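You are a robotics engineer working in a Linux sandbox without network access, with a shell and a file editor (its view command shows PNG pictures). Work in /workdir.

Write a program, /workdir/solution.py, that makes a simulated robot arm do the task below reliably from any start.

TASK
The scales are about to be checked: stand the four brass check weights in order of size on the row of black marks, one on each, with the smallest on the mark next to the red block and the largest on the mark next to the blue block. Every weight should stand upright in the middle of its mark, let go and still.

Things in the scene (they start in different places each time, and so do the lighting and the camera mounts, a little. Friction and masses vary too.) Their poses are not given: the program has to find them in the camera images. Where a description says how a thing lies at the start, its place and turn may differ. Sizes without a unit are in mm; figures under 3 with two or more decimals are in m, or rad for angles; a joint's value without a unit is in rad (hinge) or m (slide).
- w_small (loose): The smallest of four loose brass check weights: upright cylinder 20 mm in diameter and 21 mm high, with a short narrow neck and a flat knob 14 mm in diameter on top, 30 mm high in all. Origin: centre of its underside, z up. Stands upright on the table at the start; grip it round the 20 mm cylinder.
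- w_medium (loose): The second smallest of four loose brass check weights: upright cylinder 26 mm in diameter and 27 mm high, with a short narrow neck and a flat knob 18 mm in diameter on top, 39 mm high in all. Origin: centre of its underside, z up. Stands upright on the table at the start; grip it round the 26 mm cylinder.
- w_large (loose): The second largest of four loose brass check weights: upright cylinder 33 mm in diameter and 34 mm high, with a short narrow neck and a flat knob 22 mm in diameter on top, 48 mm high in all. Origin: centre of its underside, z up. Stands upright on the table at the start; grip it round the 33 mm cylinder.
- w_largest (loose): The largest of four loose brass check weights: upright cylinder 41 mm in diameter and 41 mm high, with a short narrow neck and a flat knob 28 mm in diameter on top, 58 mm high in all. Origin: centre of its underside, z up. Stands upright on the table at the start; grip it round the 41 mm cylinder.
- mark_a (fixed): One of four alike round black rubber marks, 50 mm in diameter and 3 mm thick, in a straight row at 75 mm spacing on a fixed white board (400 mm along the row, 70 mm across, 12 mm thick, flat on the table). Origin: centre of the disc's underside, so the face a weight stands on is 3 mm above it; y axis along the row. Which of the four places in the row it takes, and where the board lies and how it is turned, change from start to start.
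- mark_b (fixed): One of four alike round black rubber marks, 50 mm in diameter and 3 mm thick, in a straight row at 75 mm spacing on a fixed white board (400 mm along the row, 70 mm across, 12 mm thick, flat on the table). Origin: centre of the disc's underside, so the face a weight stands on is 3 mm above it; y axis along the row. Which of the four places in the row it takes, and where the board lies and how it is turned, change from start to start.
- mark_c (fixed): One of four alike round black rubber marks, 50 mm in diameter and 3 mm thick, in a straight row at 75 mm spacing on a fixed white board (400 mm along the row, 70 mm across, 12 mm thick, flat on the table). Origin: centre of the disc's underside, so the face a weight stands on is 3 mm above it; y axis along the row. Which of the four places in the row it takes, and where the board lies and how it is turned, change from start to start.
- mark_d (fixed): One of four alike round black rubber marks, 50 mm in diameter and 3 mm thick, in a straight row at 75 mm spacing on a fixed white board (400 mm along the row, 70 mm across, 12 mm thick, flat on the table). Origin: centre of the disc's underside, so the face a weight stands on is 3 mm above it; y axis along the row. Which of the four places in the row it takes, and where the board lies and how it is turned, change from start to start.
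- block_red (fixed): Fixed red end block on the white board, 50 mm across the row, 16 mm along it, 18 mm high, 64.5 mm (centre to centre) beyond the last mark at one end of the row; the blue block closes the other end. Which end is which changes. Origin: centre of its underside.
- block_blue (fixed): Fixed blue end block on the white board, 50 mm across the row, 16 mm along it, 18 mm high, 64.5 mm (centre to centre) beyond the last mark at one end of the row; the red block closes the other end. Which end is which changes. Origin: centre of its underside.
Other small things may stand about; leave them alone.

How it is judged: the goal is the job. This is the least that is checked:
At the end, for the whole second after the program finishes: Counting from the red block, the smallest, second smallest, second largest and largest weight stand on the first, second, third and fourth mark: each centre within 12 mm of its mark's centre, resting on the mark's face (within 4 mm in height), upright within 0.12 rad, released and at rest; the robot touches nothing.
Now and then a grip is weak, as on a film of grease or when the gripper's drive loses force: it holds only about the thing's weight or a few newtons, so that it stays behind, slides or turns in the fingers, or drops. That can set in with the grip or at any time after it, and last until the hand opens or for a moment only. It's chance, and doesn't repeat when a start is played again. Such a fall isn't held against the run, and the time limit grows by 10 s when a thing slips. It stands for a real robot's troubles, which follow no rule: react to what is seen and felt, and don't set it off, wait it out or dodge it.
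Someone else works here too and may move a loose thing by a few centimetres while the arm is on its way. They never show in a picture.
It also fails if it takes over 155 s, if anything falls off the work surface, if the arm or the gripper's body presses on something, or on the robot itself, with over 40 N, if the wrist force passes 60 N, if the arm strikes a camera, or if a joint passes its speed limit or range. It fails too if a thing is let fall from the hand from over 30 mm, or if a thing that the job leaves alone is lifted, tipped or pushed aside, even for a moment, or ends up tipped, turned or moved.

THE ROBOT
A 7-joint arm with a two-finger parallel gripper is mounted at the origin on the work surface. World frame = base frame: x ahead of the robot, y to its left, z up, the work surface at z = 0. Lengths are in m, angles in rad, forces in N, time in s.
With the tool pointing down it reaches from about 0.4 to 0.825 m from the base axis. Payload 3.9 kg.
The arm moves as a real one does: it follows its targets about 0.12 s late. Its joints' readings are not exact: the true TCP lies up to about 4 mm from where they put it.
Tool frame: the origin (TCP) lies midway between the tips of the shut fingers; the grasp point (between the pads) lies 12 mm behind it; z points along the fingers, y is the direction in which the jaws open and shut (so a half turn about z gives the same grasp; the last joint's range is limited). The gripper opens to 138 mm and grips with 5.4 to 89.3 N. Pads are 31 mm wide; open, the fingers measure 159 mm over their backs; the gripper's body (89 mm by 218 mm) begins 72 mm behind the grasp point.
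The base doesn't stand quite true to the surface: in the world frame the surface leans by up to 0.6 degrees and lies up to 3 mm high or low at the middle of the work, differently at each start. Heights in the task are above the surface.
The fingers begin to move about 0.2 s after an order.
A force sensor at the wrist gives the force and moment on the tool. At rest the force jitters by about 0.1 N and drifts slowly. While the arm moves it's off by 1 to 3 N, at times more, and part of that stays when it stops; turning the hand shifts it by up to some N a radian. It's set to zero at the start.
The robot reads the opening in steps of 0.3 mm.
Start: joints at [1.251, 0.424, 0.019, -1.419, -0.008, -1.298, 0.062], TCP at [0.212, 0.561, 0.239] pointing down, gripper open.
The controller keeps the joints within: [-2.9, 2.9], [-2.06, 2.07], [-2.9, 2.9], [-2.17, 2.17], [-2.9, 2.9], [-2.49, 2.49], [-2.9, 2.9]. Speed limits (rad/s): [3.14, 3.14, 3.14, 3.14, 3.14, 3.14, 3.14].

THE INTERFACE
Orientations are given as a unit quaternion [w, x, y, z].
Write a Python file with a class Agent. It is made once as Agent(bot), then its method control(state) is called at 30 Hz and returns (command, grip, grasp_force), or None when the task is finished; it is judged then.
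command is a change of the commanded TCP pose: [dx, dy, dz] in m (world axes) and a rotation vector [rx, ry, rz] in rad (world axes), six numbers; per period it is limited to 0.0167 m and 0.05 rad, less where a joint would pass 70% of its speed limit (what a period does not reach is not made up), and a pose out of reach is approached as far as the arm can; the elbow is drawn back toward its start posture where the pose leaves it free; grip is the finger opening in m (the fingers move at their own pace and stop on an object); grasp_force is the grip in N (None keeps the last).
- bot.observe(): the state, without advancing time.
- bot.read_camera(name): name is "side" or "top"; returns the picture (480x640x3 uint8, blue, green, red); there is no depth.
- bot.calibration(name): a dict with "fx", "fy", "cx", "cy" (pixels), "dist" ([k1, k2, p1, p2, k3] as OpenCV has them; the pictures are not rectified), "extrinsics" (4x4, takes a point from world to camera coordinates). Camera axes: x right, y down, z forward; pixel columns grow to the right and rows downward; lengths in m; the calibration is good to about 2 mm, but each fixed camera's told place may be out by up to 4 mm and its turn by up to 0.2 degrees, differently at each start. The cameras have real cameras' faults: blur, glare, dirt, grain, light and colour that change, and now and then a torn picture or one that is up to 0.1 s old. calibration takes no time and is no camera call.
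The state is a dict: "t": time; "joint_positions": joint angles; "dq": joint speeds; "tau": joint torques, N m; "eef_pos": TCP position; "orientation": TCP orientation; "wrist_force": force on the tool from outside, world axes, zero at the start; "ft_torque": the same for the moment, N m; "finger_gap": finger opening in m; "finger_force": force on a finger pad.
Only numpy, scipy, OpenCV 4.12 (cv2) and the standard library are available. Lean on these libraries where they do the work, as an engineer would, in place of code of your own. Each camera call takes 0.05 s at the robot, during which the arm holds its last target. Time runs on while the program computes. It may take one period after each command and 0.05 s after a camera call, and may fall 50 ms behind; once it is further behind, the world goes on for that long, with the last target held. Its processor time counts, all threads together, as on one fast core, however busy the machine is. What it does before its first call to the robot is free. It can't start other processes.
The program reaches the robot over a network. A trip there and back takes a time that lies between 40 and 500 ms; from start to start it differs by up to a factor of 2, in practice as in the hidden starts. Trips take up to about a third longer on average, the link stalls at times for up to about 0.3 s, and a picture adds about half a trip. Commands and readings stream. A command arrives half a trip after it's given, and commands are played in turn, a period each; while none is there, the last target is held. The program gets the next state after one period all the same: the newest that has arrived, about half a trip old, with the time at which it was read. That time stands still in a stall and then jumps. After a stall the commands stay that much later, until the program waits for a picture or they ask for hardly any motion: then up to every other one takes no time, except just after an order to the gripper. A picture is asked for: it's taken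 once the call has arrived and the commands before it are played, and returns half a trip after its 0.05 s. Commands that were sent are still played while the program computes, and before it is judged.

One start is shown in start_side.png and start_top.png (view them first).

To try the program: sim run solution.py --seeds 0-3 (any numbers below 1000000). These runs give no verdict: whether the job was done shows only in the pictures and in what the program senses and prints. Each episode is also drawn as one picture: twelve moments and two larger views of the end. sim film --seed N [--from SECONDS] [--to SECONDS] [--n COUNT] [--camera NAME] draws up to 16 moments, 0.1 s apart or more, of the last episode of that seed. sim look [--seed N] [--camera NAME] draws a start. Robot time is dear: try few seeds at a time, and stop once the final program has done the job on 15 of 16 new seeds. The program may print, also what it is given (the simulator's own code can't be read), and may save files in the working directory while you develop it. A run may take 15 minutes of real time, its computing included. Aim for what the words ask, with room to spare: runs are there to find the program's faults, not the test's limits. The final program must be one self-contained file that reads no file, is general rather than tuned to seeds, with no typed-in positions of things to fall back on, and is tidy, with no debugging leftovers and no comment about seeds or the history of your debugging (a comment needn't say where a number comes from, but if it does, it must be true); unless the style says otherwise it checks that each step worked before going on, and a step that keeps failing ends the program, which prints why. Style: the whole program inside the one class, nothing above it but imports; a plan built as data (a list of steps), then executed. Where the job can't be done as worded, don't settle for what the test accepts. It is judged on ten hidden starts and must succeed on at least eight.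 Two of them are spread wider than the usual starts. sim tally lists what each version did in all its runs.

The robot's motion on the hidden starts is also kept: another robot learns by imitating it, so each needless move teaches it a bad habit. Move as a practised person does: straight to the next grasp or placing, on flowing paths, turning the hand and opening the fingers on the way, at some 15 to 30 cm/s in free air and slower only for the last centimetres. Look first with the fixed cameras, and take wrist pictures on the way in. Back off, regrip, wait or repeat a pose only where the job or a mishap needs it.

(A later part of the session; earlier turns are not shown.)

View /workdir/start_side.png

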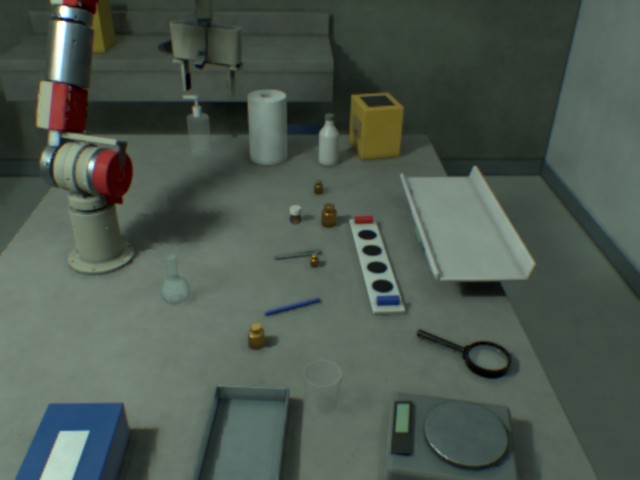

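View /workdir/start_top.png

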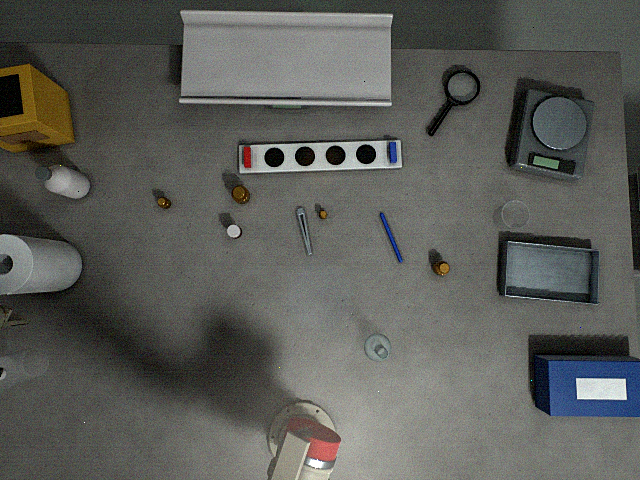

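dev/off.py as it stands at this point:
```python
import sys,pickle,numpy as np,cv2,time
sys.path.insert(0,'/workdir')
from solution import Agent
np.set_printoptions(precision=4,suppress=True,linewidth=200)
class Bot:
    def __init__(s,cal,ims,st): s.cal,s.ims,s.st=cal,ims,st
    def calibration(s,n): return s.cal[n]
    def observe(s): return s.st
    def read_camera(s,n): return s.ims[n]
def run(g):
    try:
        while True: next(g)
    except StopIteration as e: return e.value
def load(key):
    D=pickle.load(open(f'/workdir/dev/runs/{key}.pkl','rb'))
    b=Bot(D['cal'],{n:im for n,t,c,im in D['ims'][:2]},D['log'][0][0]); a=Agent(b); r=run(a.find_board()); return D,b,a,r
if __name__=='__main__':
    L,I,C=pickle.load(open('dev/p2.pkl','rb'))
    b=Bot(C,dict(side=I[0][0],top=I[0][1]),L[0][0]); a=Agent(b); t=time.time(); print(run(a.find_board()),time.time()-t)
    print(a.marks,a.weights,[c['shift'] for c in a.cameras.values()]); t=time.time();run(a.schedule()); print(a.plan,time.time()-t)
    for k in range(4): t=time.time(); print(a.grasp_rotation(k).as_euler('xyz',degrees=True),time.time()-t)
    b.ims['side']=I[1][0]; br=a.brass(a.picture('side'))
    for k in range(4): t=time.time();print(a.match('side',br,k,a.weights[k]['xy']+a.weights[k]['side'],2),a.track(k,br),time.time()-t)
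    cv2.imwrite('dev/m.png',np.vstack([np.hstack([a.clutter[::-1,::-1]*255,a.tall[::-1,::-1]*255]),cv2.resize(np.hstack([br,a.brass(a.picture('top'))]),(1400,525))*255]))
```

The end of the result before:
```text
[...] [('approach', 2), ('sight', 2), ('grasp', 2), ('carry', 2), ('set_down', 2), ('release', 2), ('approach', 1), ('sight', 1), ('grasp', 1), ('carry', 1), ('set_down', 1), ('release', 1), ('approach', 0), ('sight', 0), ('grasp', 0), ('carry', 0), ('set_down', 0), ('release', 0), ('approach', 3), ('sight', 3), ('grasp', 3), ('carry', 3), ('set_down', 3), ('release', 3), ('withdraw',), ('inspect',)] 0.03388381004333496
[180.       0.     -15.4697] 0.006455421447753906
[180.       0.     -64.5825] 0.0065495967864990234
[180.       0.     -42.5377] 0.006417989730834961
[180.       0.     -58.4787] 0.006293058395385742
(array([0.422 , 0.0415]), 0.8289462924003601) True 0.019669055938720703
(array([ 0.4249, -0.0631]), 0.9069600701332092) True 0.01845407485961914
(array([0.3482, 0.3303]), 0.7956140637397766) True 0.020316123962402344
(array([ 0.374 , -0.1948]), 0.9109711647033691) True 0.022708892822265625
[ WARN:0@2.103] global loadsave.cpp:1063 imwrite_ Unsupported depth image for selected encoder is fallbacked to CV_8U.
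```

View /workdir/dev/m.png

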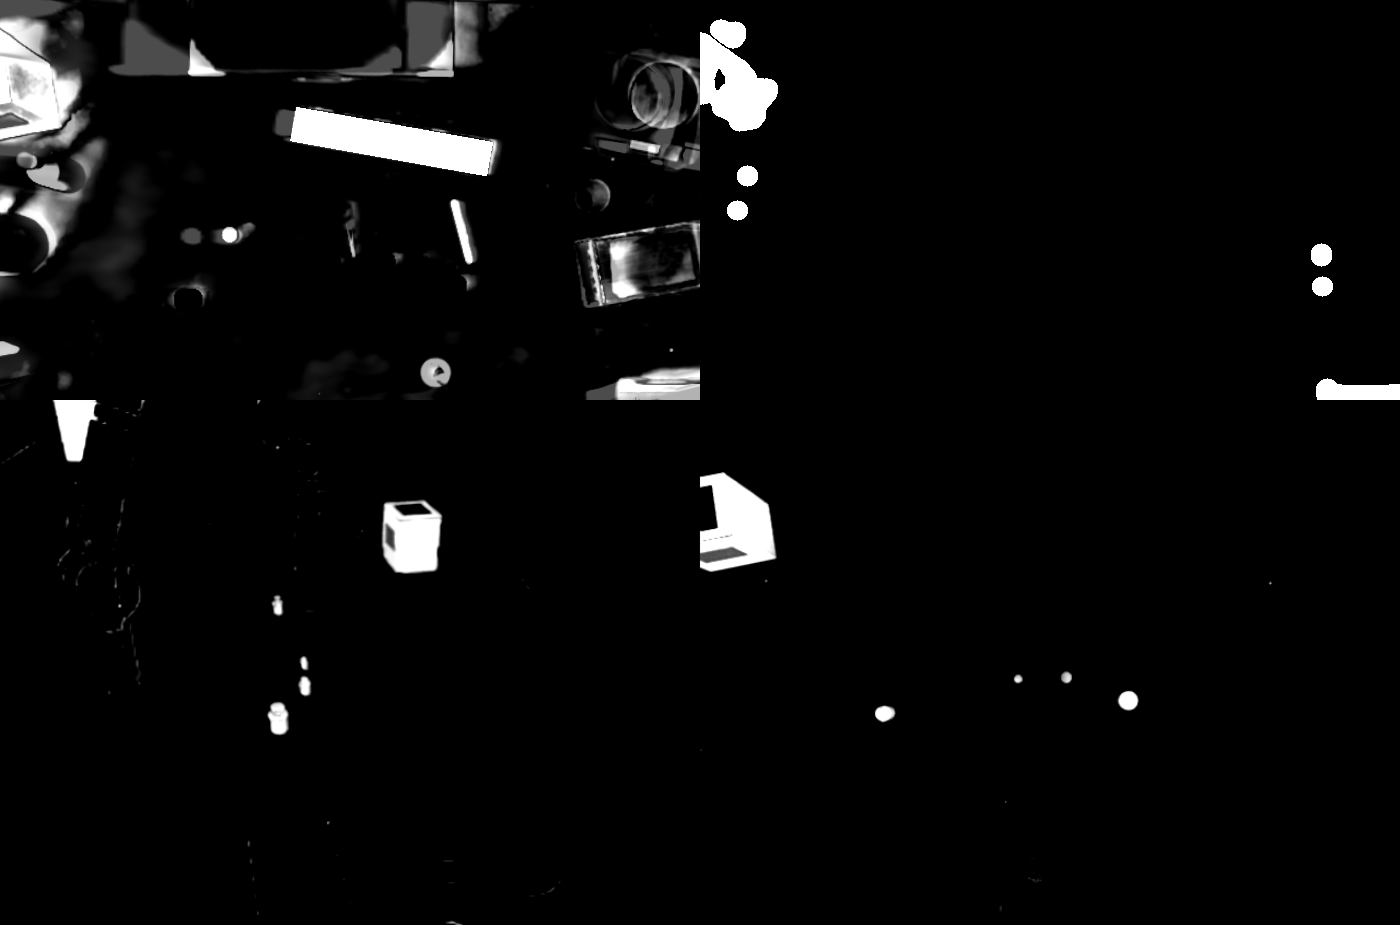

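```bash
cd /workdir; cat > dev/go.sh <<'E'
cat solution.py dev/tail.py > dev/dbg.py; sim run dev/dbg.py --seeds $1
E
bash dev/go.sh 0-2
```

```text
seed 0: ran (36.52 s, 0.24 s of it while the program computed)
  peaks (forces smoothed over 0.04 s; joint_speed as a share of its limit): {'wrist_N': 22.99, 'joint_speed': 0.28}
  printed:
    Done. Seen off centre, smallest first (mm): 2.7, 1.8, 2.5, 2.8
    key 56312 err [[0.6, -2.6], [1.5, -1.1], [1.1, -2.2], [0.9, -2.7]] bias [0. 0.]
seed 1: ran (20.55 s, 0.42 s of it while the program computed)
  peaks (forces smoothed over 0.04 s; joint_speed as a share of its limit): {'wrist_N': 1.98, 'joint_speed': 0.3}
  printed:
    3.1 s, sight: the smallest weight is not to be seen standing there
    8.3 s, sight: the smallest weight is not to be seen standing there
    13.5 s, sight: the smallest weight is not to be seen standing there
    18.7 s, sight: the smallest weight is not to be seen standing there
    Stopping: sight failed 4 times (the smallest weight is not to be seen standing there).
    key 59320 err [[-317.3, 360.5], [-159.6, -267.2], [-103.1, -75.2], [-86.7, -226.9]] bias [0. 0.]
seed 2: ran (77.46 s, 0.67 s of it while the program computed)
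  peaks (forces smoothed over 0.04 s; joint_speed as a share of its limit): {'wrist_N': 23.34, 'joint_speed': 0.38}; upsets: ['w_small was moved 19 mm at 10.7 s']
  printed:
    The smallest weight has moved by 19 mm.
    33.1 s, carry: the second largest weight slipped out of the fingers
    The second largest weight has moved by 5 mm.
    42.0 s, inspect: not upright in the middle of its mark: second smallest, second largest
    62.3 s, inspect: not upright in the middle of its mark: second smallest
    Done. Seen off centre, smallest first (mm): 6.4, 5.9, 3.7, 6.2
    key 55716 err [[6.2, -1.5], [5.5, -2.1], [3.0, -2.0], [5.5, -2.7]] bias [0. 0.]
seed 0 drawn, picture: /workdir/pics/film_5_0.png
seed 1 drawn, picture: /workdir/pics/film_5_1.png
seed 2 drawn, picture: /workdir/pics/film_5_2.png
3 run
```

View /workdir/pics/film_5_2.png

```bash
cd /workdir; cat > dev/tr.py <<'E'
import pickle,sys,numpy as np
np.set_printoptions(precision=1,suppress=True,linewidth=200,floatmode='fixed')
D=pickle.load(open(f'dev/runs/{sys.argv[1]}.pkl','rb'))
if len(sys.argv)==2:
    print([(round(t,1),c) for t,c,w in D['ev']])
else:
  for s,p,g,c,ct,q in D['log'][::int(sys.argv[4])]:
    if float(sys.argv[2])<s['t']<float(sys.argv[3]): print('%.2f'%s['t'],c,p*1000,(s['eef_pos']-p)*1000,s['wrist_force'],'%.0f %.1f %.1f'%(g*1000,s['finger_gap']*1000,s['finger_force']))
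E
python3 dev/tr.py 56312; python3 dev/tr.py 56312 0 10.5 2;python3 dev/tr.py 55716;  python3 dev/tr.py 55716 30 36 2
python3 - <<'E'
import sys; sys.path.insert(0,'dev')
from off import *
D,b,a,r=load('59320'); print(a.weights)
T=[]
for n,t,c,im in D['ims'][1:3]:
    b.ims['side']=im; br=a.brass(a.picture('side'))
    print(a.match('side',br,0,a.weights[0]['xy'],3))
    T+=[im[140:260,200:320],cv2.cvtColor(np.uint8(br*255),8)[140:260,200:320]]
cv2.imwrite('dev/m.png',cv2.resize(np.hstack(T),None,fx=4,fy=4,interpolation=0))
E
```

View /workdir/dev/m.png

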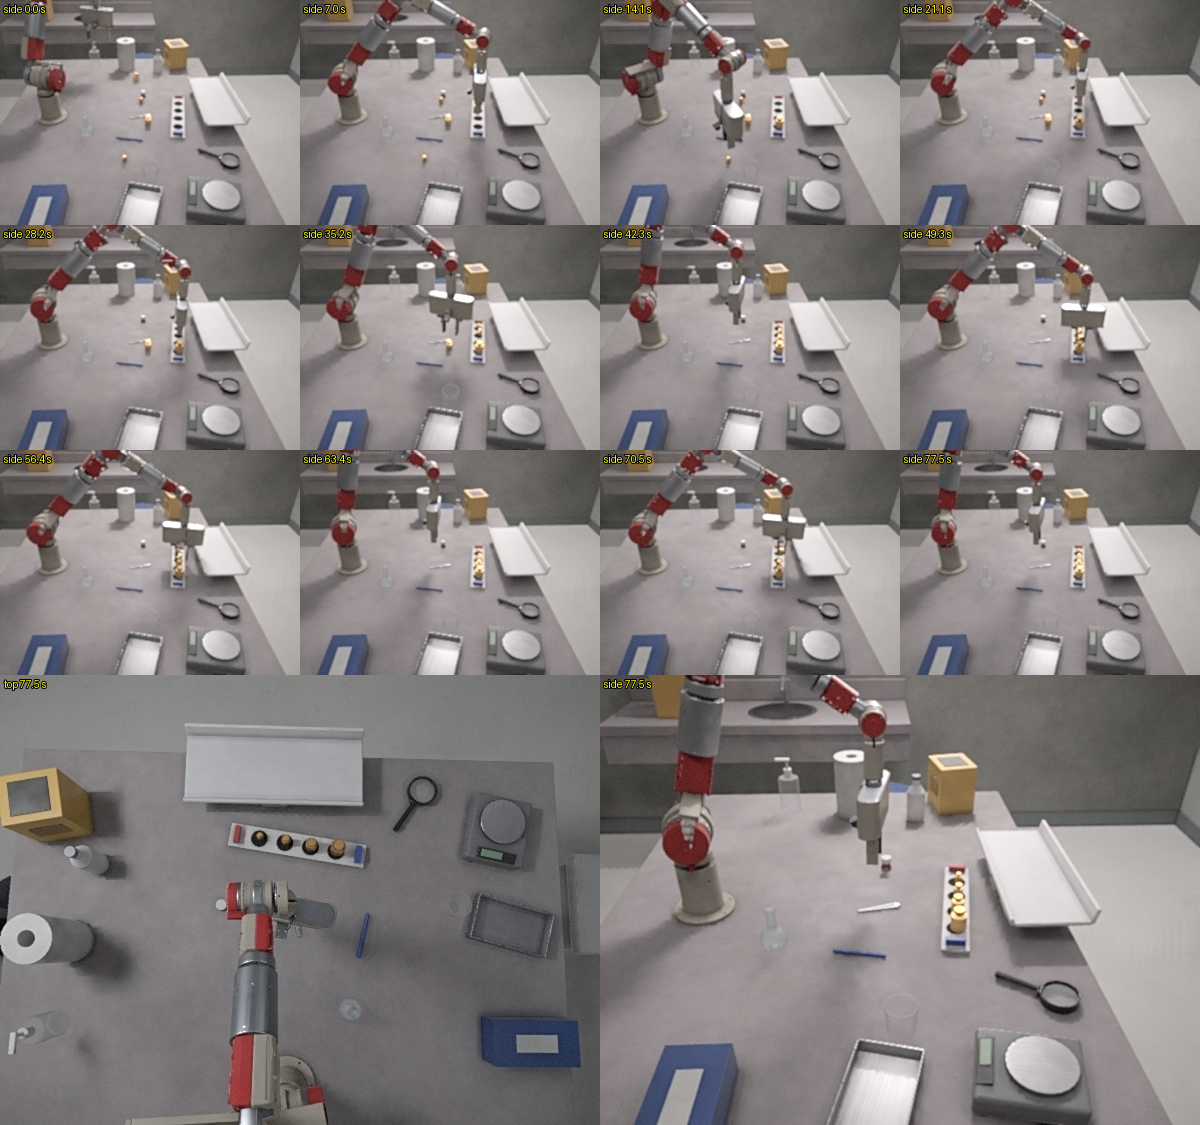

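```text
[(0.0, ('find_board',)), (0.8, ('approach', 2)), (2.9, ('sight', 2)), (2.9, ('grasp', 2)), (4.7, ('carry', 2)), (7.8, ('set_down', 2)), (8.9, ('release', 2)), (9.3, ('approach', 1)), (11.1, ('sight', 1)), (11.1, ('grasp', 1)), (13.0, ('carry', 1)), (15.2, ('set_down', 1)), (16.1, ('release', 1)), (16.5, ('approach', 0)), (18.5, ('sight', 0)), (18.5, ('grasp', 0)), (20.4, ('carry', 0)), (22.9, ('set_down', 0)), (23.8, ('release', 0)), (24.3, ('approach', 3)), (26.2, ('sight', 3)), (26.2, ('grasp', 3)), (28.1, ('carry', 3)), (30.8, ('set_down', 3)), (31.8, ('release', 3)), (32.4, ('withdraw',)), (34.1, ('inspect',)), (34.1, ('survey',))]
0.82 ('approach', 2) [206.5 564.9 238.1] [-0.1  0.1  0.1] [-0.1 -0.3 -0.1] 57 137.4 0.0
0.88 ('approach', 2) [207.1 564.0 237.6] [-0.6  1.1  0.6] [-0.1 -0.1  0.0] 57 137.4 0.0
0.95 ('approach', 2) [208.5 561.5 236.2] [-2.1  3.6  2.0] [-0.0 -0.3  0.1] 57 137.4 0.0
1.02 ('approach', 2) [211.0 557.1 233.7] [-4.6  7.9  4.5] [-0.1 -0.2 -0.1] 57 137.4 0.0
1.08 ('approach', 2) [214.8 550.7 230.1] [-8.3 14.4  8.1] [ 0.0 -0.1 -0.0] 57 137.4 0.0
1.15 ('approach', 2) [219.5 542.5 225.5] [-13.1  22.6  12.7] [ 0.2 -0.0 -0.2] 57 137.4 0.0
1.22 ('approach', 2) [225.1 532.9 220.1] [-18.2  31.8  18.6] [ 0.2 -0.0 -0.7] 57 133.2 0.0
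1.28 ('approach', 2) [230.9 522.9 214.5] [-20.7  41.3  25.0] [-1.3  2.8  1.4] 57 118.7 0.0
1.34 ('approach', 2) [236.8 512.8 208.8] [-22.6  46.3  28.8] [-0.7  0.5 -1.0] 57 103.6 0.0
1.42 ('approach', 2) [242.6 502.7 203.1] [-23.4  49.0  30.2] [-0.6  0.8 -1.0] 57 83.3 0.0
1.48 ('approach', 2) [248.5 492.6 197.4] [-24.6  51.2  31.5] [0.1 1.1 0.9] 57 65.9 0.0
1.55 ('approach', 2) [254.3 482.6 191.8] [-24.8  52.0  32.0] [-0.3  1.2  0.4] 57 59.4 0.0
1.62 ('approach', 2) [260.2 472.5 186.1] [-24.6  52.1  32.2] [-0.3  1.2  0.9] 57 57.4 0.0
1.68 ('approach', 2) [266.0 462.4 180.4] [-24.4  52.2  32.2] [-0.2 -0.1 -0.4] 57 57.1 0.0
1.75 ('approach', 2) [271.9 452.3 174.7] [-24.2  52.2  32.3] [ 0.2  1.1 -0.5] 57 57.1 0.0
1.82 ('approach', 2) [277.7 442.2 169.1] [-24.1  52.3  32.3] [-0.1  0.4 -1.1] 57 57.1 0.0
1.88 ('approach', 2) [283.6 432.1 163.4] [-23.9  52.4  32.3] [ 1.0 -0.4 -0.5] 57 57.1 0.0
1.95 ('approach', 2) [289.4 422.0 157.7] [-23.8  52.5  32.3] [ 2.2 -0.2 -0.8] 57 57.1 0.0
2.02 ('approach', 2) [295.3 412.0 152.1] [-23.7  52.5  32.3] [ 0.5 -0.5  0.2] 57 57.1 0.0
2.08 ('approach', 2) [301.2 401.9 146.4] [-23.5  52.6  32.3] [ 0.1 -0.4 -0.1] 57 57.1 0.0
2.15 ('approach', 2) [307.0 391.8 140.7] [-23.4  52.7  32.3] [-0.4  0.7 -0.7] 57 57.1 0.0
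2.22 ('approach', 2) [312.9 381.7 135.0] [-23.3  52.8  32.3] [-1.0 -1.4  0.3] 57 57.1 0.0
2.28 ('approach', 2) [318.7 371.6 129.4] [-23.1  52.8  32.6] [1.5 1.0 0.5] 57 57.1 0.0
2.35 ('approach', 2) [324.6 361.5 123.7] [-22.9  53.0  33.2] [ 0.7 -0.2 -0.8] 57 57.1 0.0
2.42 ('approach', 2) [330.4 351.5 118.0] [-22.7  53.2  34.2] [ 0.9 -0.1 -0.1] 57 57.1 0.0
2.48 ('approach', 2) [335.9 342.0 112.7] [-22.1  52.9  35.1] [-0.3 -0.9 -0.3] 57 57.1 0.0
2.55 ('approach', 2) [340.7 333.7 108.1] [-20.7  51.3  34.7] [ 0.4 -0.5  0.1] 57 57.1 0.0
2.62 ('approach', 2) [344.4 327.3 104.5] [-18.4  47.7  32.7] [ 0.3 -1.1 -0.4] 57 57.1 0.0
2.68 ('approach', 2) [347.0 322.9 102.0] [-14.9  42.1  29.6] [ 0.4 -0.5 -1.1] 57 57.1 0.0
2.75 ('approach', 2) [348.4 320.5 100.6] [-10.4  34.6  25.3] [ 1.6  0.5 -1.7] 57 57.1 0.0
2.82 ('approach', 2) [349.0 319.5 100.1] [-5.2 26.0 20.5] [ 0.9 -0.6 -0.4] 57 57.1 0.0
2.88 ('approach', 2) [349.0 319.4 100.0] [ 0.1 17.4 15.9] [ 0.8 -2.4 -0.1] 57 57.1 0.0
3.29 ('grasp', 2) [349.0 319.4  99.5] [ 8.3 -3.9  3.2] [ 0.3 -0.9 -0.1] 57 57.1 0.0
3.36 ('grasp', 2) [349.0 319.4  96.5] [ 7.4 -3.5  5.4] [ 0.3 -1.4 -0.4] 57 57.1 0.0
3.42 ('grasp', 2) [349.0 319.4  89.8] [ 6.6 -3.2 11.5] [ 0.2 -1.1  0.1] 57 57.1 0.0
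3.49 ('grasp', 2) [349.0 319.4  80.5] [ 6.0 -2.9 20.5] [ 0.3 -0.6 -0.1] 57 57.1 0.0
3.56 ('grasp', 2) [349.0 319.4  70.5] [ 5.4 -2.6 30.2] [ 0.3 -1.5  0.2] 57 57.1 0.0
3.62 ('grasp', 2) [349.0 319.4  60.5] [ 4.9 -1.9 39.1] [ 0.2 -1.3 -0.1] 57 57.1 0.0
3.69 ('grasp', 2) [349.0 319.4  50.5] [ 4.4 -1.0 45.8] [ 0.5 -1.5  1.2] 57 57.1 0.0
3.76 ('grasp', 2) [349.0 319.4  40.5] [ 4.1 -0.8 49.2] [ 0.5 -0.5  1.3] 57 57.1 0.0
3.83 ('grasp', 2) [349.0 319.4  30.5] [ 5.2 -2.5 50.2] [ 1.8 -1.6  0.5] 57 57.1 0.0
3.89 ('grasp', 2) [349.0 319.4  22.0] [ 5.7 -3.4 48.9] [ 1.0 -1.1 -0.9] 57 57.1 0.0
3.96 ('grasp', 2) [349.0 319.4  16.8] [ 5.9 -3.7 44.1] [ 0.3 -0.4 -0.4] 57 57.1 0.0
4.03 ('grasp', 2) [349.0 319.4  15.1] [ 5.9 -3.7 35.8] [-0.1  0.0  0.1] 57 57.1 0.0
4.09 ('grasp', 2) [349.0 319.4  15.0] [ 5.9 -3.7 25.9] [ 0.7 -1.5  0.2] 57 57.1 0.0
4.16 ('grasp', 2) [349.0 319.4  15.0] [ 5.8 -3.8 16.2] [ 0.8 -3.0 -1.0] 0 57.1 0.0
4.22 ('grasp', 2) [349.0 319.4  15.0] [ 5.6 -4.0  8.0] [ 0.8 -2.0 -0.7] 0 57.1 0.0
4.29 ('grasp', 2) [349.0 319.4  15.0] [ 5.4 -4.1  2.9] [ 0.2 -0.9 -1.2] 0 57.1 0.0
4.36 ('grasp', 2) [349.0 319.4  15.0] [ 5.6 -4.0  0.9] [ 0.3 -1.1 -1.2] 0 57.1 0.0
4.42 ('grasp', 2) [349.0 319.4  15.0] [ 5.9 -3.7  0.5] [ 0.2 -1.0 -0.4] 0 57.1 0.0
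4.48 ('grasp', 2) [349.0 319.4  15.0] [ 5.9 -3.6  0.3] [ 0.5 -0.8 -0.4] 0 57.1 0.0
4.56 ('grasp', 2) [349.0 319.4  15.0] [ 5.6 -3.6  0.0] [ 0.6 -0.8 -0.3] 0 52.5 0.0
4.62 ('grasp', 2) [349.0 319.4  15.0] [ 5.5 -3.5 -0.2] [ 0.3 -1.2 -0.2] 0 38.0 0.0
4.69 ('grasp', 2) [349.0 319.4  15.0] [ 4.9 -4.1 -0.2] [-0.4 -1.4  3.1] 0 32.8 15.0
4.76 ('carry', 2) [349.0 319.4  15.3] [ 4.9 -4.1 -0.6] [ 0.0 -1.5  3.5] 0 32.8 15.0
4.83 ('carry', 2) [349.0 319.4  17.6] [ 4.9 -4.1 -2.8] [-0.1 -1.3  4.9] 0 32.8 15.0
4.89 ('carry', 2) [349.0 319.4  23.1] [ 4.9 -4.1 -8.4] [ 0.0 -1.3  6.4] 0 32.8 15.0
4.96 ('carry', 2) [349.0 319.4  32.4] [  4.9  -4.1 -17.7] [-0.3 -1.4  8.2] 0 32.8 15.0
5.03 ('carry', 2) [349.0 319.4  44.8] [  4.9  -4.1 -30.1] [-0.7 -1.7  9.8] 0 32.8 15.0
5.09 ('carry', 2) [349.0 319.4  59.0] [  4.9  -4.1 -44.2] [-0.4 -1.2  4.7] 0 32.8 15.0
5.16 ('carry', 2) [349.0 319.4  73.0] [  5.1  -4.0 -57.6] [-0.9 -1.4 -6.1] 0 32.8 14.9
5.22 ('carry', 2) [349.6 318.8  84.8] [  4.0  -4.6 -64.7] [ 3.2 -0.8 -3.8] 0 32.8 14.9
5.29 ('carry', 2) [351.5 316.6  93.3] [ -1.9  -6.0 -65.4] [ 0.4 -2.2 -5.4] 0 32.8 14.9
5.36 ('carry', 2) [355.5 312.0  98.1] [ -7.8  -3.5 -58.5] [-0.4 -1.8 -3.9] 0 32.8 14.9
5.42 ('carry', 2) [362.0 304.6  99.8] [-12.6   4.9 -46.3] [-0.3 -1.0 -3.4] 0 32.8 14.9
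5.49 ('carry', 2) [371.0 294.5 100.0] [-19.2  17.1 -32.7] [ 0.9 -1.2 -0.5] 0 32.8 14.9
5.56 ('carry', 2) [381.9 282.1 100.0] [-30.1  29.8 -20.9] [ 0.9 -0.9 -0.2] 0 32.8 14.9
5.62 ('carry', 2) [393.9 268.5 100.0] [-42.8  43.7 -13.3] [-3.2  2.6 -1.6] 0 32.8 14.9
5.69 ('carry', 2) [406.3 254.5 100.0] [-49.4  52.3  -6.6] [ 0.2 -0.4 -0.2] 0 32.8 14.9
5.76 ('carry', 2) [418.6 240.5 100.0] [-53.3  58.9  -3.5] [ 0.2 -0.5 -1.3] 0 32.8 14.9
5.82 ('carry', 2) [431.0 226.4 100.0] [-57.7  63.6  -2.7] [-0.1 -0.9 -1.8] 0 32.8 14.9
5.89 ('carry', 2) [443.3 212.4 100.0] [-57.9  62.9  -2.0] [-0.0 -2.7 -1.6] 0 32.8 14.9
5.96 ('carry', 2) [455.7 198.4 100.0] [-58.2  63.8  -0.7] [ 1.6 -0.3 -2.2] 0 32.8 14.9
6.03 ('carry', 2) [468.0 184.4 100.0] [-57.9  64.2   0.8] [ 0.5 -0.4 -0.6] 0 32.8 14.9
6.09 ('carry', 2) [480.3 170.4 100.0] [-57.8  64.3   1.2] [ 1.3 -0.0 -2.7] 0 32.8 14.9
6.16 ('carry', 2) [492.7 156.4 100.0] [-58.0  64.3   1.4] [-0.7 -0.9 -1.9] 0 32.8 14.9
6.22 ('carry', 2) [505.0 142.4 100.0] [-58.1  64.3   1.5] [-0.8 -2.6 -2.1] 0 32.8 14.9
6.28 ('carry', 2) [517.4 128.4 100.0] [-59.7  66.1   1.5] [-1.5 -1.3 -2.2] 0 32.8 14.9
6.36 ('carry', 2) [529.7 114.4 100.0] [-58.2  64.4   1.5] [ 0.2 -1.3 -2.7] 0 32.8 14.9
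6.42 ('carry', 2) [542.1 100.4 100.0] [-58.3  64.5   1.6] [-1.0 -1.1 -4.1] 0 32.8 14.9
6.49 ('carry', 2) [554.4  86.4 100.0] [-58.4  64.5   1.6] [-1.2 -0.7 -4.4] 0 32.8 14.9
6.56 ('carry', 2) [566.7  72.4 100.0] [-58.5  64.6   1.6] [-2.1 -3.1 -3.1] 0 32.8 14.9
6.62 ('carry', 2) [579.1  58.4 100.0] [-58.6  64.7   1.6] [-0.2 -0.9 -2.5] 0 32.8 14.9
6.69 ('carry', 2) [591.4  44.4 100.0] [-58.7  64.7   1.6] [ 3.3 -0.7 -1.8] 0 32.8 14.9
6.75 ('carry', 2) [603.8  30.4 100.0] [-60.3  66.5   1.6] [ 0.6 -1.4 -2.5] 0 32.8 14.9
6.83 ('carry', 2) [616.1  16.4 100.0] [-58.8  64.9   1.6] [ 1.9 -1.5 -2.5] 0 32.8 14.9
6.89 ('carry', 2) [628.5   2.4 100.0] [-58.9  64.9   1.5] [ 0.7 -1.4 -0.8] 0 32.8 14.9
6.96 ('carry', 2) [640.5 -11.2 100.0] [-58.6  64.6   1.5] [-0.2 -1.2 -2.0] 0 32.8 14.9
7.02 ('carry', 2) [651.2 -23.4 100.0] [-58.6  64.6   1.5] [ 0.2 -1.0 -2.0] 0 32.8 14.9
7.09 ('carry', 2) [660.0 -33.3 100.0] [-53.5  58.8   1.5] [-0.2 -0.1 -1.6] 0 32.8 14.9
7.16 ('carry', 2) [666.3 -40.5  99.5] [-47.5  52.0   2.0] [ 1.3  1.4 -0.2] 0 32.8 14.9
7.22 ('carry', 2) [670.1 -44.9  96.5] [-39.1  42.5   4.9] [ 0.9 -0.3 -2.8] 0 32.8 14.9
7.29 ('carry', 2) [671.9 -46.9  90.0] [-29.0  30.8  11.3] [ 0.0 -1.2 -3.4] 0 32.8 14.9
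7.36 ('carry', 2) [672.3 -47.4  80.0] [-18.8  18.1  21.3] [ 1.9 -0.9 -1.9] 0 32.8 14.9
7.42 ('carry', 2) [672.3 -47.4  67.9] [-11.3   6.9  33.3] [ 0.3 -0.3 -2.0] 0 32.8 14.9
7.49 ('carry', 2) [672.3 -47.4  55.7] [-4.3 -7.3 44.7] [ 1.1 -3.8 -0.9] 0 32.8 14.9
7.56 ('carry', 2) [672.3 -47.4  45.7] [ -0.2 -12.6  52.2] [ 1.9 -3.0 -1.5] 0 32.8 14.9
7.62 ('carry', 2) [672.3 -47.4  39.2] [ 2.3 -9.6 51.8] [-0.3 -0.2 -3.0] 0 32.8 14.9
7.69 ('carry', 2) [672.3 -47.4  36.3] [ 5.4 -4.8 45.7] [-0.8  0.2 -1.8] 0 32.8 14.9
7.76 ('carry', 2) [672.3 -47.4  35.8] [10.2 -0.7 36.2] [ 2.3 -0.3 -1.5] 0 32.8 14.9
7.83 ('set_down', 2) [672.3 -47.4  35.4] [10.3  3.8 24.6] [ 0.8  2.5 -3.6] 0 32.8 14.9
7.89 ('set_down', 2) [672.3 -47.4  34.6] [ 9.1  3.9 14.7] [ 1.2  1.1 -3.6] 0 32.8 14.9
7.96 ('set_down', 2) [672.3 -47.4  33.8] [8.3 1.3 8.4] [ 0.3 -0.8 -4.2] 0 32.8 14.9
8.03 ('set_down', 2) [672.3 -47.4  33.0] [ 7.6 -0.5  5.7] [ 0.4 -0.8 -4.2] 0 32.8 14.9
8.09 ('set_down', 2) [672.3 -47.4  32.2] [ 7.4 -1.9  5.3] [ 0.4 -0.4 -2.6] 0 32.8 14.9
8.16 ('set_down', 2) [672.3 -47.4  31.4] [ 7.4 -2.7  5.6] [ 0.5 -0.8 -2.4] 0 32.8 14.9
8.22 ('set_down', 2) [672.3 -47.4  30.6] [ 7.1 -3.1  5.5] [ 0.2 -0.5 -2.4] 0 32.8 14.9
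8.29 ('set_down', 2) [672.3 -47.4  29.8] [ 6.7 -3.5  5.1] [ 0.7 -0.7 -2.8] 0 32.8 14.9
8.36 ('set_down', 2) [672.3 -47.4  29.0] [ 6.5 -3.7  4.9] [ 0.3 -1.5 -2.5] 0 32.8 14.9
8.43 ('set_down', 2) [672.3 -47.4  28.2] [ 6.3 -3.8  4.8] [ 0.4 -0.9 -2.5] 0 32.8 14.9
8.48 ('set_down', 2) [672.3 -47.4  27.4] [ 6.2 -3.8  4.8] [ 0.5 -0.9 -2.4] 0 32.8 14.9
8.56 ('set_down', 2) [672.3 -47.4  26.6] [ 6.2 -3.6  4.5] [ 0.7 -0.8 -2.6] 0 32.8 14.9
8.62 ('set_down', 2) [672.3 -47.4  25.8] [ 6.1 -3.4  4.5] [ 0.6 -1.1 -3.0] 0 32.8 14.9
8.69 ('set_down', 2) [672.3 -47.4  25.0] [ 6.1 -3.6  4.4] [ 0.4 -0.8 -2.7] 0 32.8 14.9
8.76 ('set_down', 2) [672.3 -47.4  24.2] [ 6.0 -3.8  4.4] [ 1.1 -0.5 -2.6] 0 32.8 14.9
8.82 ('set_down', 2) [672.3 -47.4  23.4] [ 6.0 -3.8  5.0] [ 0.3 -0.3 -0.3] 0 32.8 14.9
8.89 ('release', 2) [672.3 -47.4  23.0] [ 6.0 -3.8  5.3] [ 0.3 -0.1  3.3] 57 32.8 14.9
8.96 ('release', 2) [672.3 -47.4  23.0] [ 6.0 -3.8  5.2] [0.6 0.1 6.4] 57 32.8 14.9
9.03 ('release', 2) [672.3 -47.4  23.0] [ 6.0 -3.8  5.2] [-0.1  0.4  9.9] 57 32.8 14.9
9.09 ('release', 2) [672.3 -47.4  23.0] [ 6.0 -3.8  5.1] [-1.2  0.8 12.8] 57 32.8 14.9
9.16 ('release', 2) [672.3 -47.4  23.0] [ 6.0 -3.8  5.1] [-1.6  1.0 15.0] 57 32.8 14.9
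9.22 ('release', 2) [672.3 -47.4  23.0] [ 6.0 -3.8  5.1] [-2.1  0.9 16.1] 57 32.8 14.9
9.29 ('release', 2) [672.3 -47.4  23.0] [ 6.1 -3.7  5.0] [-2.1  0.5  8.1] 57 33.1 1.0
9.36 ('approach', 1) [672.3 -47.4  23.3] [ 7.4 -3.7  0.4] [ 3.5 -0.2 -3.3] 50 43.6 0.0
9.43 ('approach', 1) [672.3 -47.4  25.7] [ 5.2 -4.1 -2.0] [ 0.2 -0.6  1.4] 50 53.8 0.0
9.45 ('approach', 1) [672.3 -47.4  31.4] [ 4.9 -4.2 -7.6] [ 0.1 -0.9  0.7] 50 55.1 0.0
9.55 ('approach', 1) [672.3 -47.4  40.8] [  5.2  -4.1 -17.5] [ 0.6 -0.7 -0.6] 50 56.7 0.0
9.62 ('approach', 1) [672.3 -47.4  53.1] [  6.5  -4.1 -29.8] [ 1.2 -0.8  0.4] 50 57.1 0.0
9.69 ('approach', 1) [672.3 -47.4  66.8] [  7.4  -4.1 -43.6] [ 0.7 -0.8  0.1] 50 57.1 0.0
9.76 ('approach', 1) [672.1 -47.4  79.6] [  7.4  -4.0 -56.2] [ 1.7 -1.1  0.4] 50 53.5 0.0
9.82 ('approach', 1) [670.3 -47.6  89.8] [  5.9  -3.6 -66.5] [ 1.4 -0.7 -1.8] 50 50.8 0.0
9.89 ('approach', 1) [665.7 -48.0  96.3] [  6.6  -2.9 -68.7] [-0.9 -0.8 -2.9] 50 50.2 0.0
9.96 ('approach', 1) [657.5 -48.8  99.4] [ 12.6  -2.1 -60.6] [-1.4 -0.4 -2.4] 50 50.2 0.0
10.03 ('approach', 1) [645.6 -50.0 100.0] [ 25.6  -1.3 -46.9] [ 0.0  1.3 -1.7] 50 49.9 0.0
10.09 ('approach', 1) [630.3 -51.5 100.0] [ 43.8   0.1 -33.3] [ 2.9 -0.8 -0.4] 50 49.9 0.0
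10.16 ('approach', 1) [612.8 -53.2 100.0] [ 60.9   1.7 -21.3] [ 0.2  0.6 -0.4] 50 49.9 0.0
10.22 ('approach', 1) [594.2 -55.0 100.0] [ 77.2   3.5 -11.7] [-1.6  0.3 -0.3] 50 49.9 0.0
10.29 ('approach', 1) [575.7 -56.8 100.0] [94.6  5.1 -3.2] [ 4.7 -1.1  2.2] 50 49.9 0.0
10.36 ('approach', 1) [557.1 -58.6 100.0] [103.1   6.0   0.5] [ 1.5 -1.8  0.4] 50 49.9 0.0
10.43 ('approach', 1) [538.5 -60.4 100.0] [108.0   6.3   0.7] [ 1.9 -0.6  0.1] 50 49.9 0.0
10.49 ('approach', 1) [519.9 -62.2 100.0] [110.4   6.6   1.0] [ 1.9 -2.2 -0.0] 50 49.9 0.0
[(0.0, ('find_board',)), (0.8, ('approach', 3)), (2.4, ('sight', 3)), (2.4, ('grasp', 3)), (4.1, ('carry', 3)), (7.4, ('set_down', 3)), (8.7, ('release', 3)), (9.1, ('approach', 0)), (11.4, ('sight', 0)), (11.4, ('approach', 0)), (14.3, ('grasp', 0)), (16.0, ('carry', 0)), (19.4, ('set_down', 0)), (20.1, ('release', 0)), (20.6, ('approach', 1)), (22.9, ('sight', 1)), (22.9, ('grasp', 1)), (24.8, ('carry', 1)), (27.6, ('set_down', 1)), (28.1, ('release', 1)), (28.6, ('approach', 2)), (30.8, ('sight', 2)), (30.8, ('grasp', 2)), (32.5, ('carry', 2)), (33.1, ('let_go', 2)), (33.7, ('sight', 2)), (33.7, ('approach', 2)), (34.5, ('approach', 2)), (34.9, ('sight', 2)), (34.9, ('grasp', 2)), (36.6, ('carry', 2)), (39.1, ('set_down', 2)), (39.9, ('release', 2)), (40.3, ('withdraw',)), (42.0, ('inspect',)), (42.0, ('survey',)), (42.0, ('stand_aside',)), (44.6, ('survey',)), (44.7, ('approach', 2)), (47.6, ('sight', 2)), (47.6, ('grasp', 2)), (49.2, ('carry', 2)), (51.7, ('set_down', 2)), (52.5, ('release', 2)), (53.0, ('approach', 1)), (55.1, ('sight', 1)), (55.1, ('grasp', 1)), (56.7, ('carry', 1)), (59.2, ('set_down', 1)), (60.1, ('release', 1)), (60.5, ('withdraw',)), (62.2, ('inspect',)), (62.2, ('survey',)), (62.3, ('stand_aside',)), (64.9, ('survey',)), (64.9, ('approach', 1)), (68.2, ('sight', 1)), (68.2, ('grasp', 1)), (69.8, ('carry', 1)), (72.3, ('set_down', 1)), (73.2, ('release', 1)), (73.6, ('withdraw',)), (75.4, ('inspect',)), (75.4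, ('survey',))]
30.02 ('approach', 2) [569.8 -45.8 100.0] [47.6 20.1  3.0] [-0.3 -1.7 -0.6] 57 57.1 0.0
30.10 ('approach', 2) [561.4 -50.8 100.0] [46.6 19.4  3.1] [-0.3 -1.8 -1.2] 57 57.1 0.0
30.17 ('approach', 2) [552.9 -55.7 100.0] [46.7 19.4  3.2] [-1.2  0.5  0.6] 57 57.1 0.0
30.23 ('approach', 2) [544.5 -60.7 100.0] [47.7 20.0  3.3] [-1.2  1.5 -0.4] 57 57.1 0.0
30.30 ('approach', 2) [536.1 -65.7 100.0] [46.7 19.3  3.3] [ 0.6  0.3 -1.0] 57 57.1 0.0
30.37 ('approach', 2) [528.2 -70.4 100.0] [46.3 19.0  3.4] [-0.3 -1.1 -0.2] 57 57.1 0.0
30.43 ('approach', 2) [521.3 -74.4 100.0] [45.8 18.6  3.5] [ 0.0 -0.5 -0.2] 57 57.1 0.0
30.50 ('approach', 2) [516.0 -77.6 100.0] [41.7 16.1  3.5] [-0.1 -0.3  0.0] 57 57.1 0.0
30.56 ('approach', 2) [512.3 -79.7 100.0] [38.0 13.9  3.6] [ 0.5 -0.6 -0.6] 57 57.1 0.0
30.62 ('approach', 2) [510.3 -80.9 100.0] [31.7 10.1  3.7] [-0.6 -0.4  0.6] 57 57.1 0.0
30.70 ('approach', 2) [509.5 -81.4 100.0] [23.6  5.4  3.8] [-2.0 -0.8  0.2] 57 57.1 0.0
30.76 ('approach', 2) [509.4 -81.4 100.0] [16.8  1.9  3.9] [ 0.2 -0.0 -0.2] 57 57.1 0.0
31.12 ('grasp', 2) [509.4 -81.4  99.5] [ 4.6 -7.7  3.1] [ 0.1 -0.7 -0.1] 57 57.1 0.0
31.18 ('grasp', 2) [509.4 -81.4  96.5] [ 5.0 -5.3  5.8] [-0.3 -0.9 -0.2] 57 57.1 0.0
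31.26 ('grasp', 2) [509.4 -81.4  89.8] [ 5.4 -2.6 12.2] [ 0.4 -0.4 -0.3] 57 57.1 0.0
31.32 ('grasp', 2) [509.4 -81.4  80.5] [ 5.5 -0.6 21.4] [ 0.3 -1.2  0.2] 57 57.1 0.0
31.38 ('grasp', 2) [509.4 -81.4  70.5] [ 6.0  1.6 31.3] [0.3 1.7 0.6] 57 57.1 0.0
31.45 ('grasp', 2) [509.4 -81.4  60.5] [ 6.7  0.4 39.6] [ 0.9 -0.6  1.9] 57 57.1 0.0
31.52 ('grasp', 2) [509.4 -81.4  50.5] [ 6.4 -1.0 43.2] [ 0.3 -0.3  0.9] 57 57.1 0.0
31.58 ('grasp', 2) [509.4 -81.4  40.5] [ 5.6 -1.5 43.7] [ 0.0 -1.4 -0.4] 57 57.1 0.0
31.65 ('grasp', 2) [509.4 -81.4  30.5] [ 5.2 -1.8 43.5] [ 0.8 -0.9  1.2] 57 57.1 0.0
31.72 ('grasp', 2) [509.4 -81.4  22.0] [ 5.2 -1.8 42.0] [0.2 0.1 0.5] 57 57.1 0.0
31.78 ('grasp', 2) [509.4 -81.4  16.8] [ 5.1 -1.8 37.1] [ 0.1 -1.0  0.6] 57 57.1 0.0
31.86 ('grasp', 2) [509.4 -81.4  15.1] [ 5.2 -1.8 27.5] [ 0.6  0.2 -0.2] 57 57.1 0.0
31.93 ('grasp', 2) [509.4 -81.4  15.0] [ 5.1 -1.7 17.9] [ 0.3  0.3 -0.9] 57 57.1 0.0
31.98 ('grasp', 2) [509.4 -81.4  15.0] [ 4.7 -1.7 10.8] [ 0.1  0.4 -1.8] 0 57.1 0.0
32.06 ('grasp', 2) [509.4 -81.4  15.0] [ 4.6 -2.2  4.6] [-0.0  0.8 -1.0] 0 57.1 0.0
32.12 ('grasp', 2) [509.4 -81.4  15.0] [ 4.5 -2.6  2.2] [-0.5 -0.5 -1.2] 0 57.1 0.0
32.19 ('grasp', 2) [509.4 -81.4  15.0] [ 4.7 -2.9  1.2] [ 0.5  0.2 -0.3] 0 57.1 0.0
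32.25 ('grasp', 2) [509.4 -81.4  15.0] [ 4.4 -3.0  0.9] [ 0.0 -0.1 -0.1] 0 57.1 0.0
32.32 ('grasp', 2) [509.4 -81.4  15.0] [ 3.9 -3.1  0.5] [ 0.1  0.3 -0.1] 0 55.1 0.0
32.38 ('grasp', 2) [509.4 -81.4  15.0] [ 3.1 -3.1  0.3] [-0.5  1.4  0.2] 0 42.3 0.0
32.45 ('grasp', 2) [509.4 -81.4  15.0] [ 2.5 -3.1 -0.0] [-0.3  0.3  0.3] 0 32.5 15.0
32.48 ('carry', 2) [509.4 -81.4  15.0] [ 2.8 -3.2 -0.1] [ 0.4 -0.2  1.8] 0 32.5 15.0
32.58 ('carry', 2) [509.4 -81.4  16.1] [ 2.8 -3.2 -1.1] [-0.2 -0.2  3.8] 0 32.5 15.0
32.65 ('carry', 2) [509.4 -81.4  19.9] [ 2.8 -3.2 -4.9] [-0.3 -0.2  5.3] 0 32.5 15.0
32.72 ('carry', 2) [509.4 -81.4  27.3] [  2.8  -3.2 -12.3] [0.0 0.1 6.3] 0 32.5 15.0
32.79 ('carry', 2) [509.4 -81.4  38.3] [  2.8  -3.2 -23.5] [ 0.3 -0.2  2.8] 0 32.5 15.0
32.85 ('carry', 2) [509.4 -81.4  51.8] [  2.8  -3.1 -37.6] [-0.1 -0.0  0.8] 0 32.8 15.0
32.92 ('carry', 2) [509.4 -81.4  66.1] [  2.8  -3.1 -51.6] [-0.7 -0.5 -1.9] 0 32.5 15.0
32.98 ('carry', 2) [509.5 -81.4  79.3] [  2.7  -3.0 -63.7] [ 0.2 -0.2 -2.7] 0 32.5 15.0
33.05 ('carry', 2) [510.2 -81.3  89.6] [  1.0  -2.9 -69.5] [-0.3 -0.1 -3.7] 0 32.5 15.0
33.12 ('carry', 2) [512.1 -81.0  96.2] [ -1.1  -3.3 -64.8] [-0.7 -0.4 -3.2] 0 31.8 14.9
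33.18 ('let_go', 2) [513.8 -80.7 100.6] [ -2.0  -3.7 -58.0] [ 0.8 -1.0 -2.4] 0 21.6 15.0
33.26 ('let_go', 2) [514.9 -80.5 103.5] [ -2.1  -4.0 -44.9] [ 0.4 -0.2  0.3] 0 6.9 0.0
33.32 ('let_go', 2) [515.4 -80.5 104.7] [ -2.0  -4.2 -34.1] [-0.3  0.9 -0.5] 0 2.0 0.0
33.38 ('let_go', 2) [515.3 -80.5 104.6] [ -1.1  -4.3 -22.6] [-0.5  0.3  0.8] 57 0.7 0.0
33.45 ('let_go', 2) [513.3 -80.8 103.0] [  2.2  -3.7 -12.7] [-0.1 -0.4  1.4] 57 0.3 0.0
33.52 ('let_go', 2) [510.3 -81.3 100.7] [ 6.8 -2.8 -4.7] [-0.5 -0.5  0.8] 57 0.3 0.0
33.59 ('let_go', 2) [509.4 -81.4 100.0] [ 9.1 -2.3  0.5] [-0.2  0.2  0.1] 57 0.3 0.0
33.66 ('approach', 2) [509.4 -81.4 100.0] [10.0 -2.3  2.7] [ 0.3 -0.3  0.8] 57 0.3 0.0
34.06 ('approach', 2) [509.7 -81.5 100.0] [ 3.7 -3.4  1.3] [ 0.0 -0.1 -0.1] 57 52.8 0.0
34.12 ('approach', 2) [510.4 -81.8 100.0] [ 3.4 -3.1  1.1] [0.4 0.1 0.3] 57 56.1 0.0
34.18 ('approach', 2) [511.6 -82.3 100.0] [ 2.3 -2.6  1.0] [ 0.1 -0.1 -0.1] 57 56.7 0.0
34.26 ('approach', 2) [512.8 -82.8 100.0] [ 1.0 -2.0  0.9] [ 0.4 -0.0 -0.1] 57 57.1 0.0
34.32 ('approach', 2) [513.7 -83.2 100.0] [ 0.1 -1.7  1.0] [ 0.7 -0.0  0.4] 57 57.1 0.0
34.38 ('approach', 2) [514.0 -83.3 100.0] [-0.8 -1.7  1.1] [-0.3  0.1  0.0] 57 57.1 0.0
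34.45 ('approach', 2) [514.1 -83.3 100.0] [-1.7 -1.9  1.3] [ 0.1 -0.4 -0.2] 57 57.1 0.0
34.87 ('approach', 2) [514.1 -83.3 100.0] [ 3.0 -3.1  1.1] [-0.1 -0.4  0.1] 57 57.1 0.0
34.93 ('grasp', 2) [514.1 -83.3  99.9] [ 3.4 -3.2  0.9] [-0.3 -0.2 -0.2] 57 57.1 0.0
35.25 ('grasp', 2) [514.1 -83.3  98.4] [ 4.1 -3.3  1.8] [-0.1 -0.2 -0.2] 57 57.1 0.0
35.32 ('grasp', 2) [514.1 -83.3  93.6] [ 4.2 -3.3  6.7] [ 0.1 -0.2 -0.0] 57 57.1 0.0
35.38 ('grasp', 2) [514.1 -83.3  85.4] [ 4.2 -3.3 14.9] [ 0.0 -0.4  0.1] 57 57.1 0.0
35.45 ('grasp', 2) [514.1 -83.3  75.5] [ 4.2 -3.3 24.7] [-0.3  0.1  0.2] 57 57.1 0.0
35.52 ('grasp', 2) [514.1 -83.3  65.5] [ 4.4 -3.3 33.6] [-1.3  0.3  0.6] 57 57.1 0.0
35.59 ('grasp', 2) [514.1 -83.3  55.5] [ 8.2 -3.8 40.0] [-0.6 -0.0  1.8] 57 57.1 0.0
35.65 ('grasp', 2) [514.1 -83.3  45.5] [12.0 -4.1 43.7] [3.2 0.6 0.3] 57 57.1 0.0
35.72 ('grasp', 2) [514.1 -83.3  35.5] [10.3 -3.7 43.8] [ 0.5 -0.1 -1.0] 57 57.1 0.0
35.78 ('grasp', 2) [514.1 -83.3  25.9] [ 7.3 -3.4 43.0] [-0.2 -0.2  1.5] 57 57.1 0.0
35.86 ('grasp', 2) [514.1 -83.3  18.9] [ 7.7 -3.5 38.7] [0.9 0.4 1.3] 57 57.1 0.0
35.92 ('grasp', 2) [514.1 -83.3  15.6] [ 8.1 -3.5 33.3] [0.5 0.6 0.0] 57 57.1 0.0
35.98 ('grasp', 2) [514.1 -83.3  15.0] [ 8.0 -3.5 23.9] [ 0.0 -0.2  0.3] 57 57.1 0.0
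{0: {'xy': array([0.3184, 0.3469]), 'heading': None, 'side': array([0., 0.])}, 1: {'xy': array([ 0.4642, -0.2068]), 'heading': None, 'side': array([-0.0006,  0.0095])}, 2: {'xy': array([0.5085, 0.0594]), 'heading': None, 'side': array([-0.0001, -0.0068])}, 3: {'xy': array([ 0.5129, -0.0184]), 'heading': None, 'side': array([-0.0021,  0.0132])}}
(array([0.3224, 0.3513]), 0.484292596578598)
(array([0.3225, 0.3513]), 0.5116333365440369)
```

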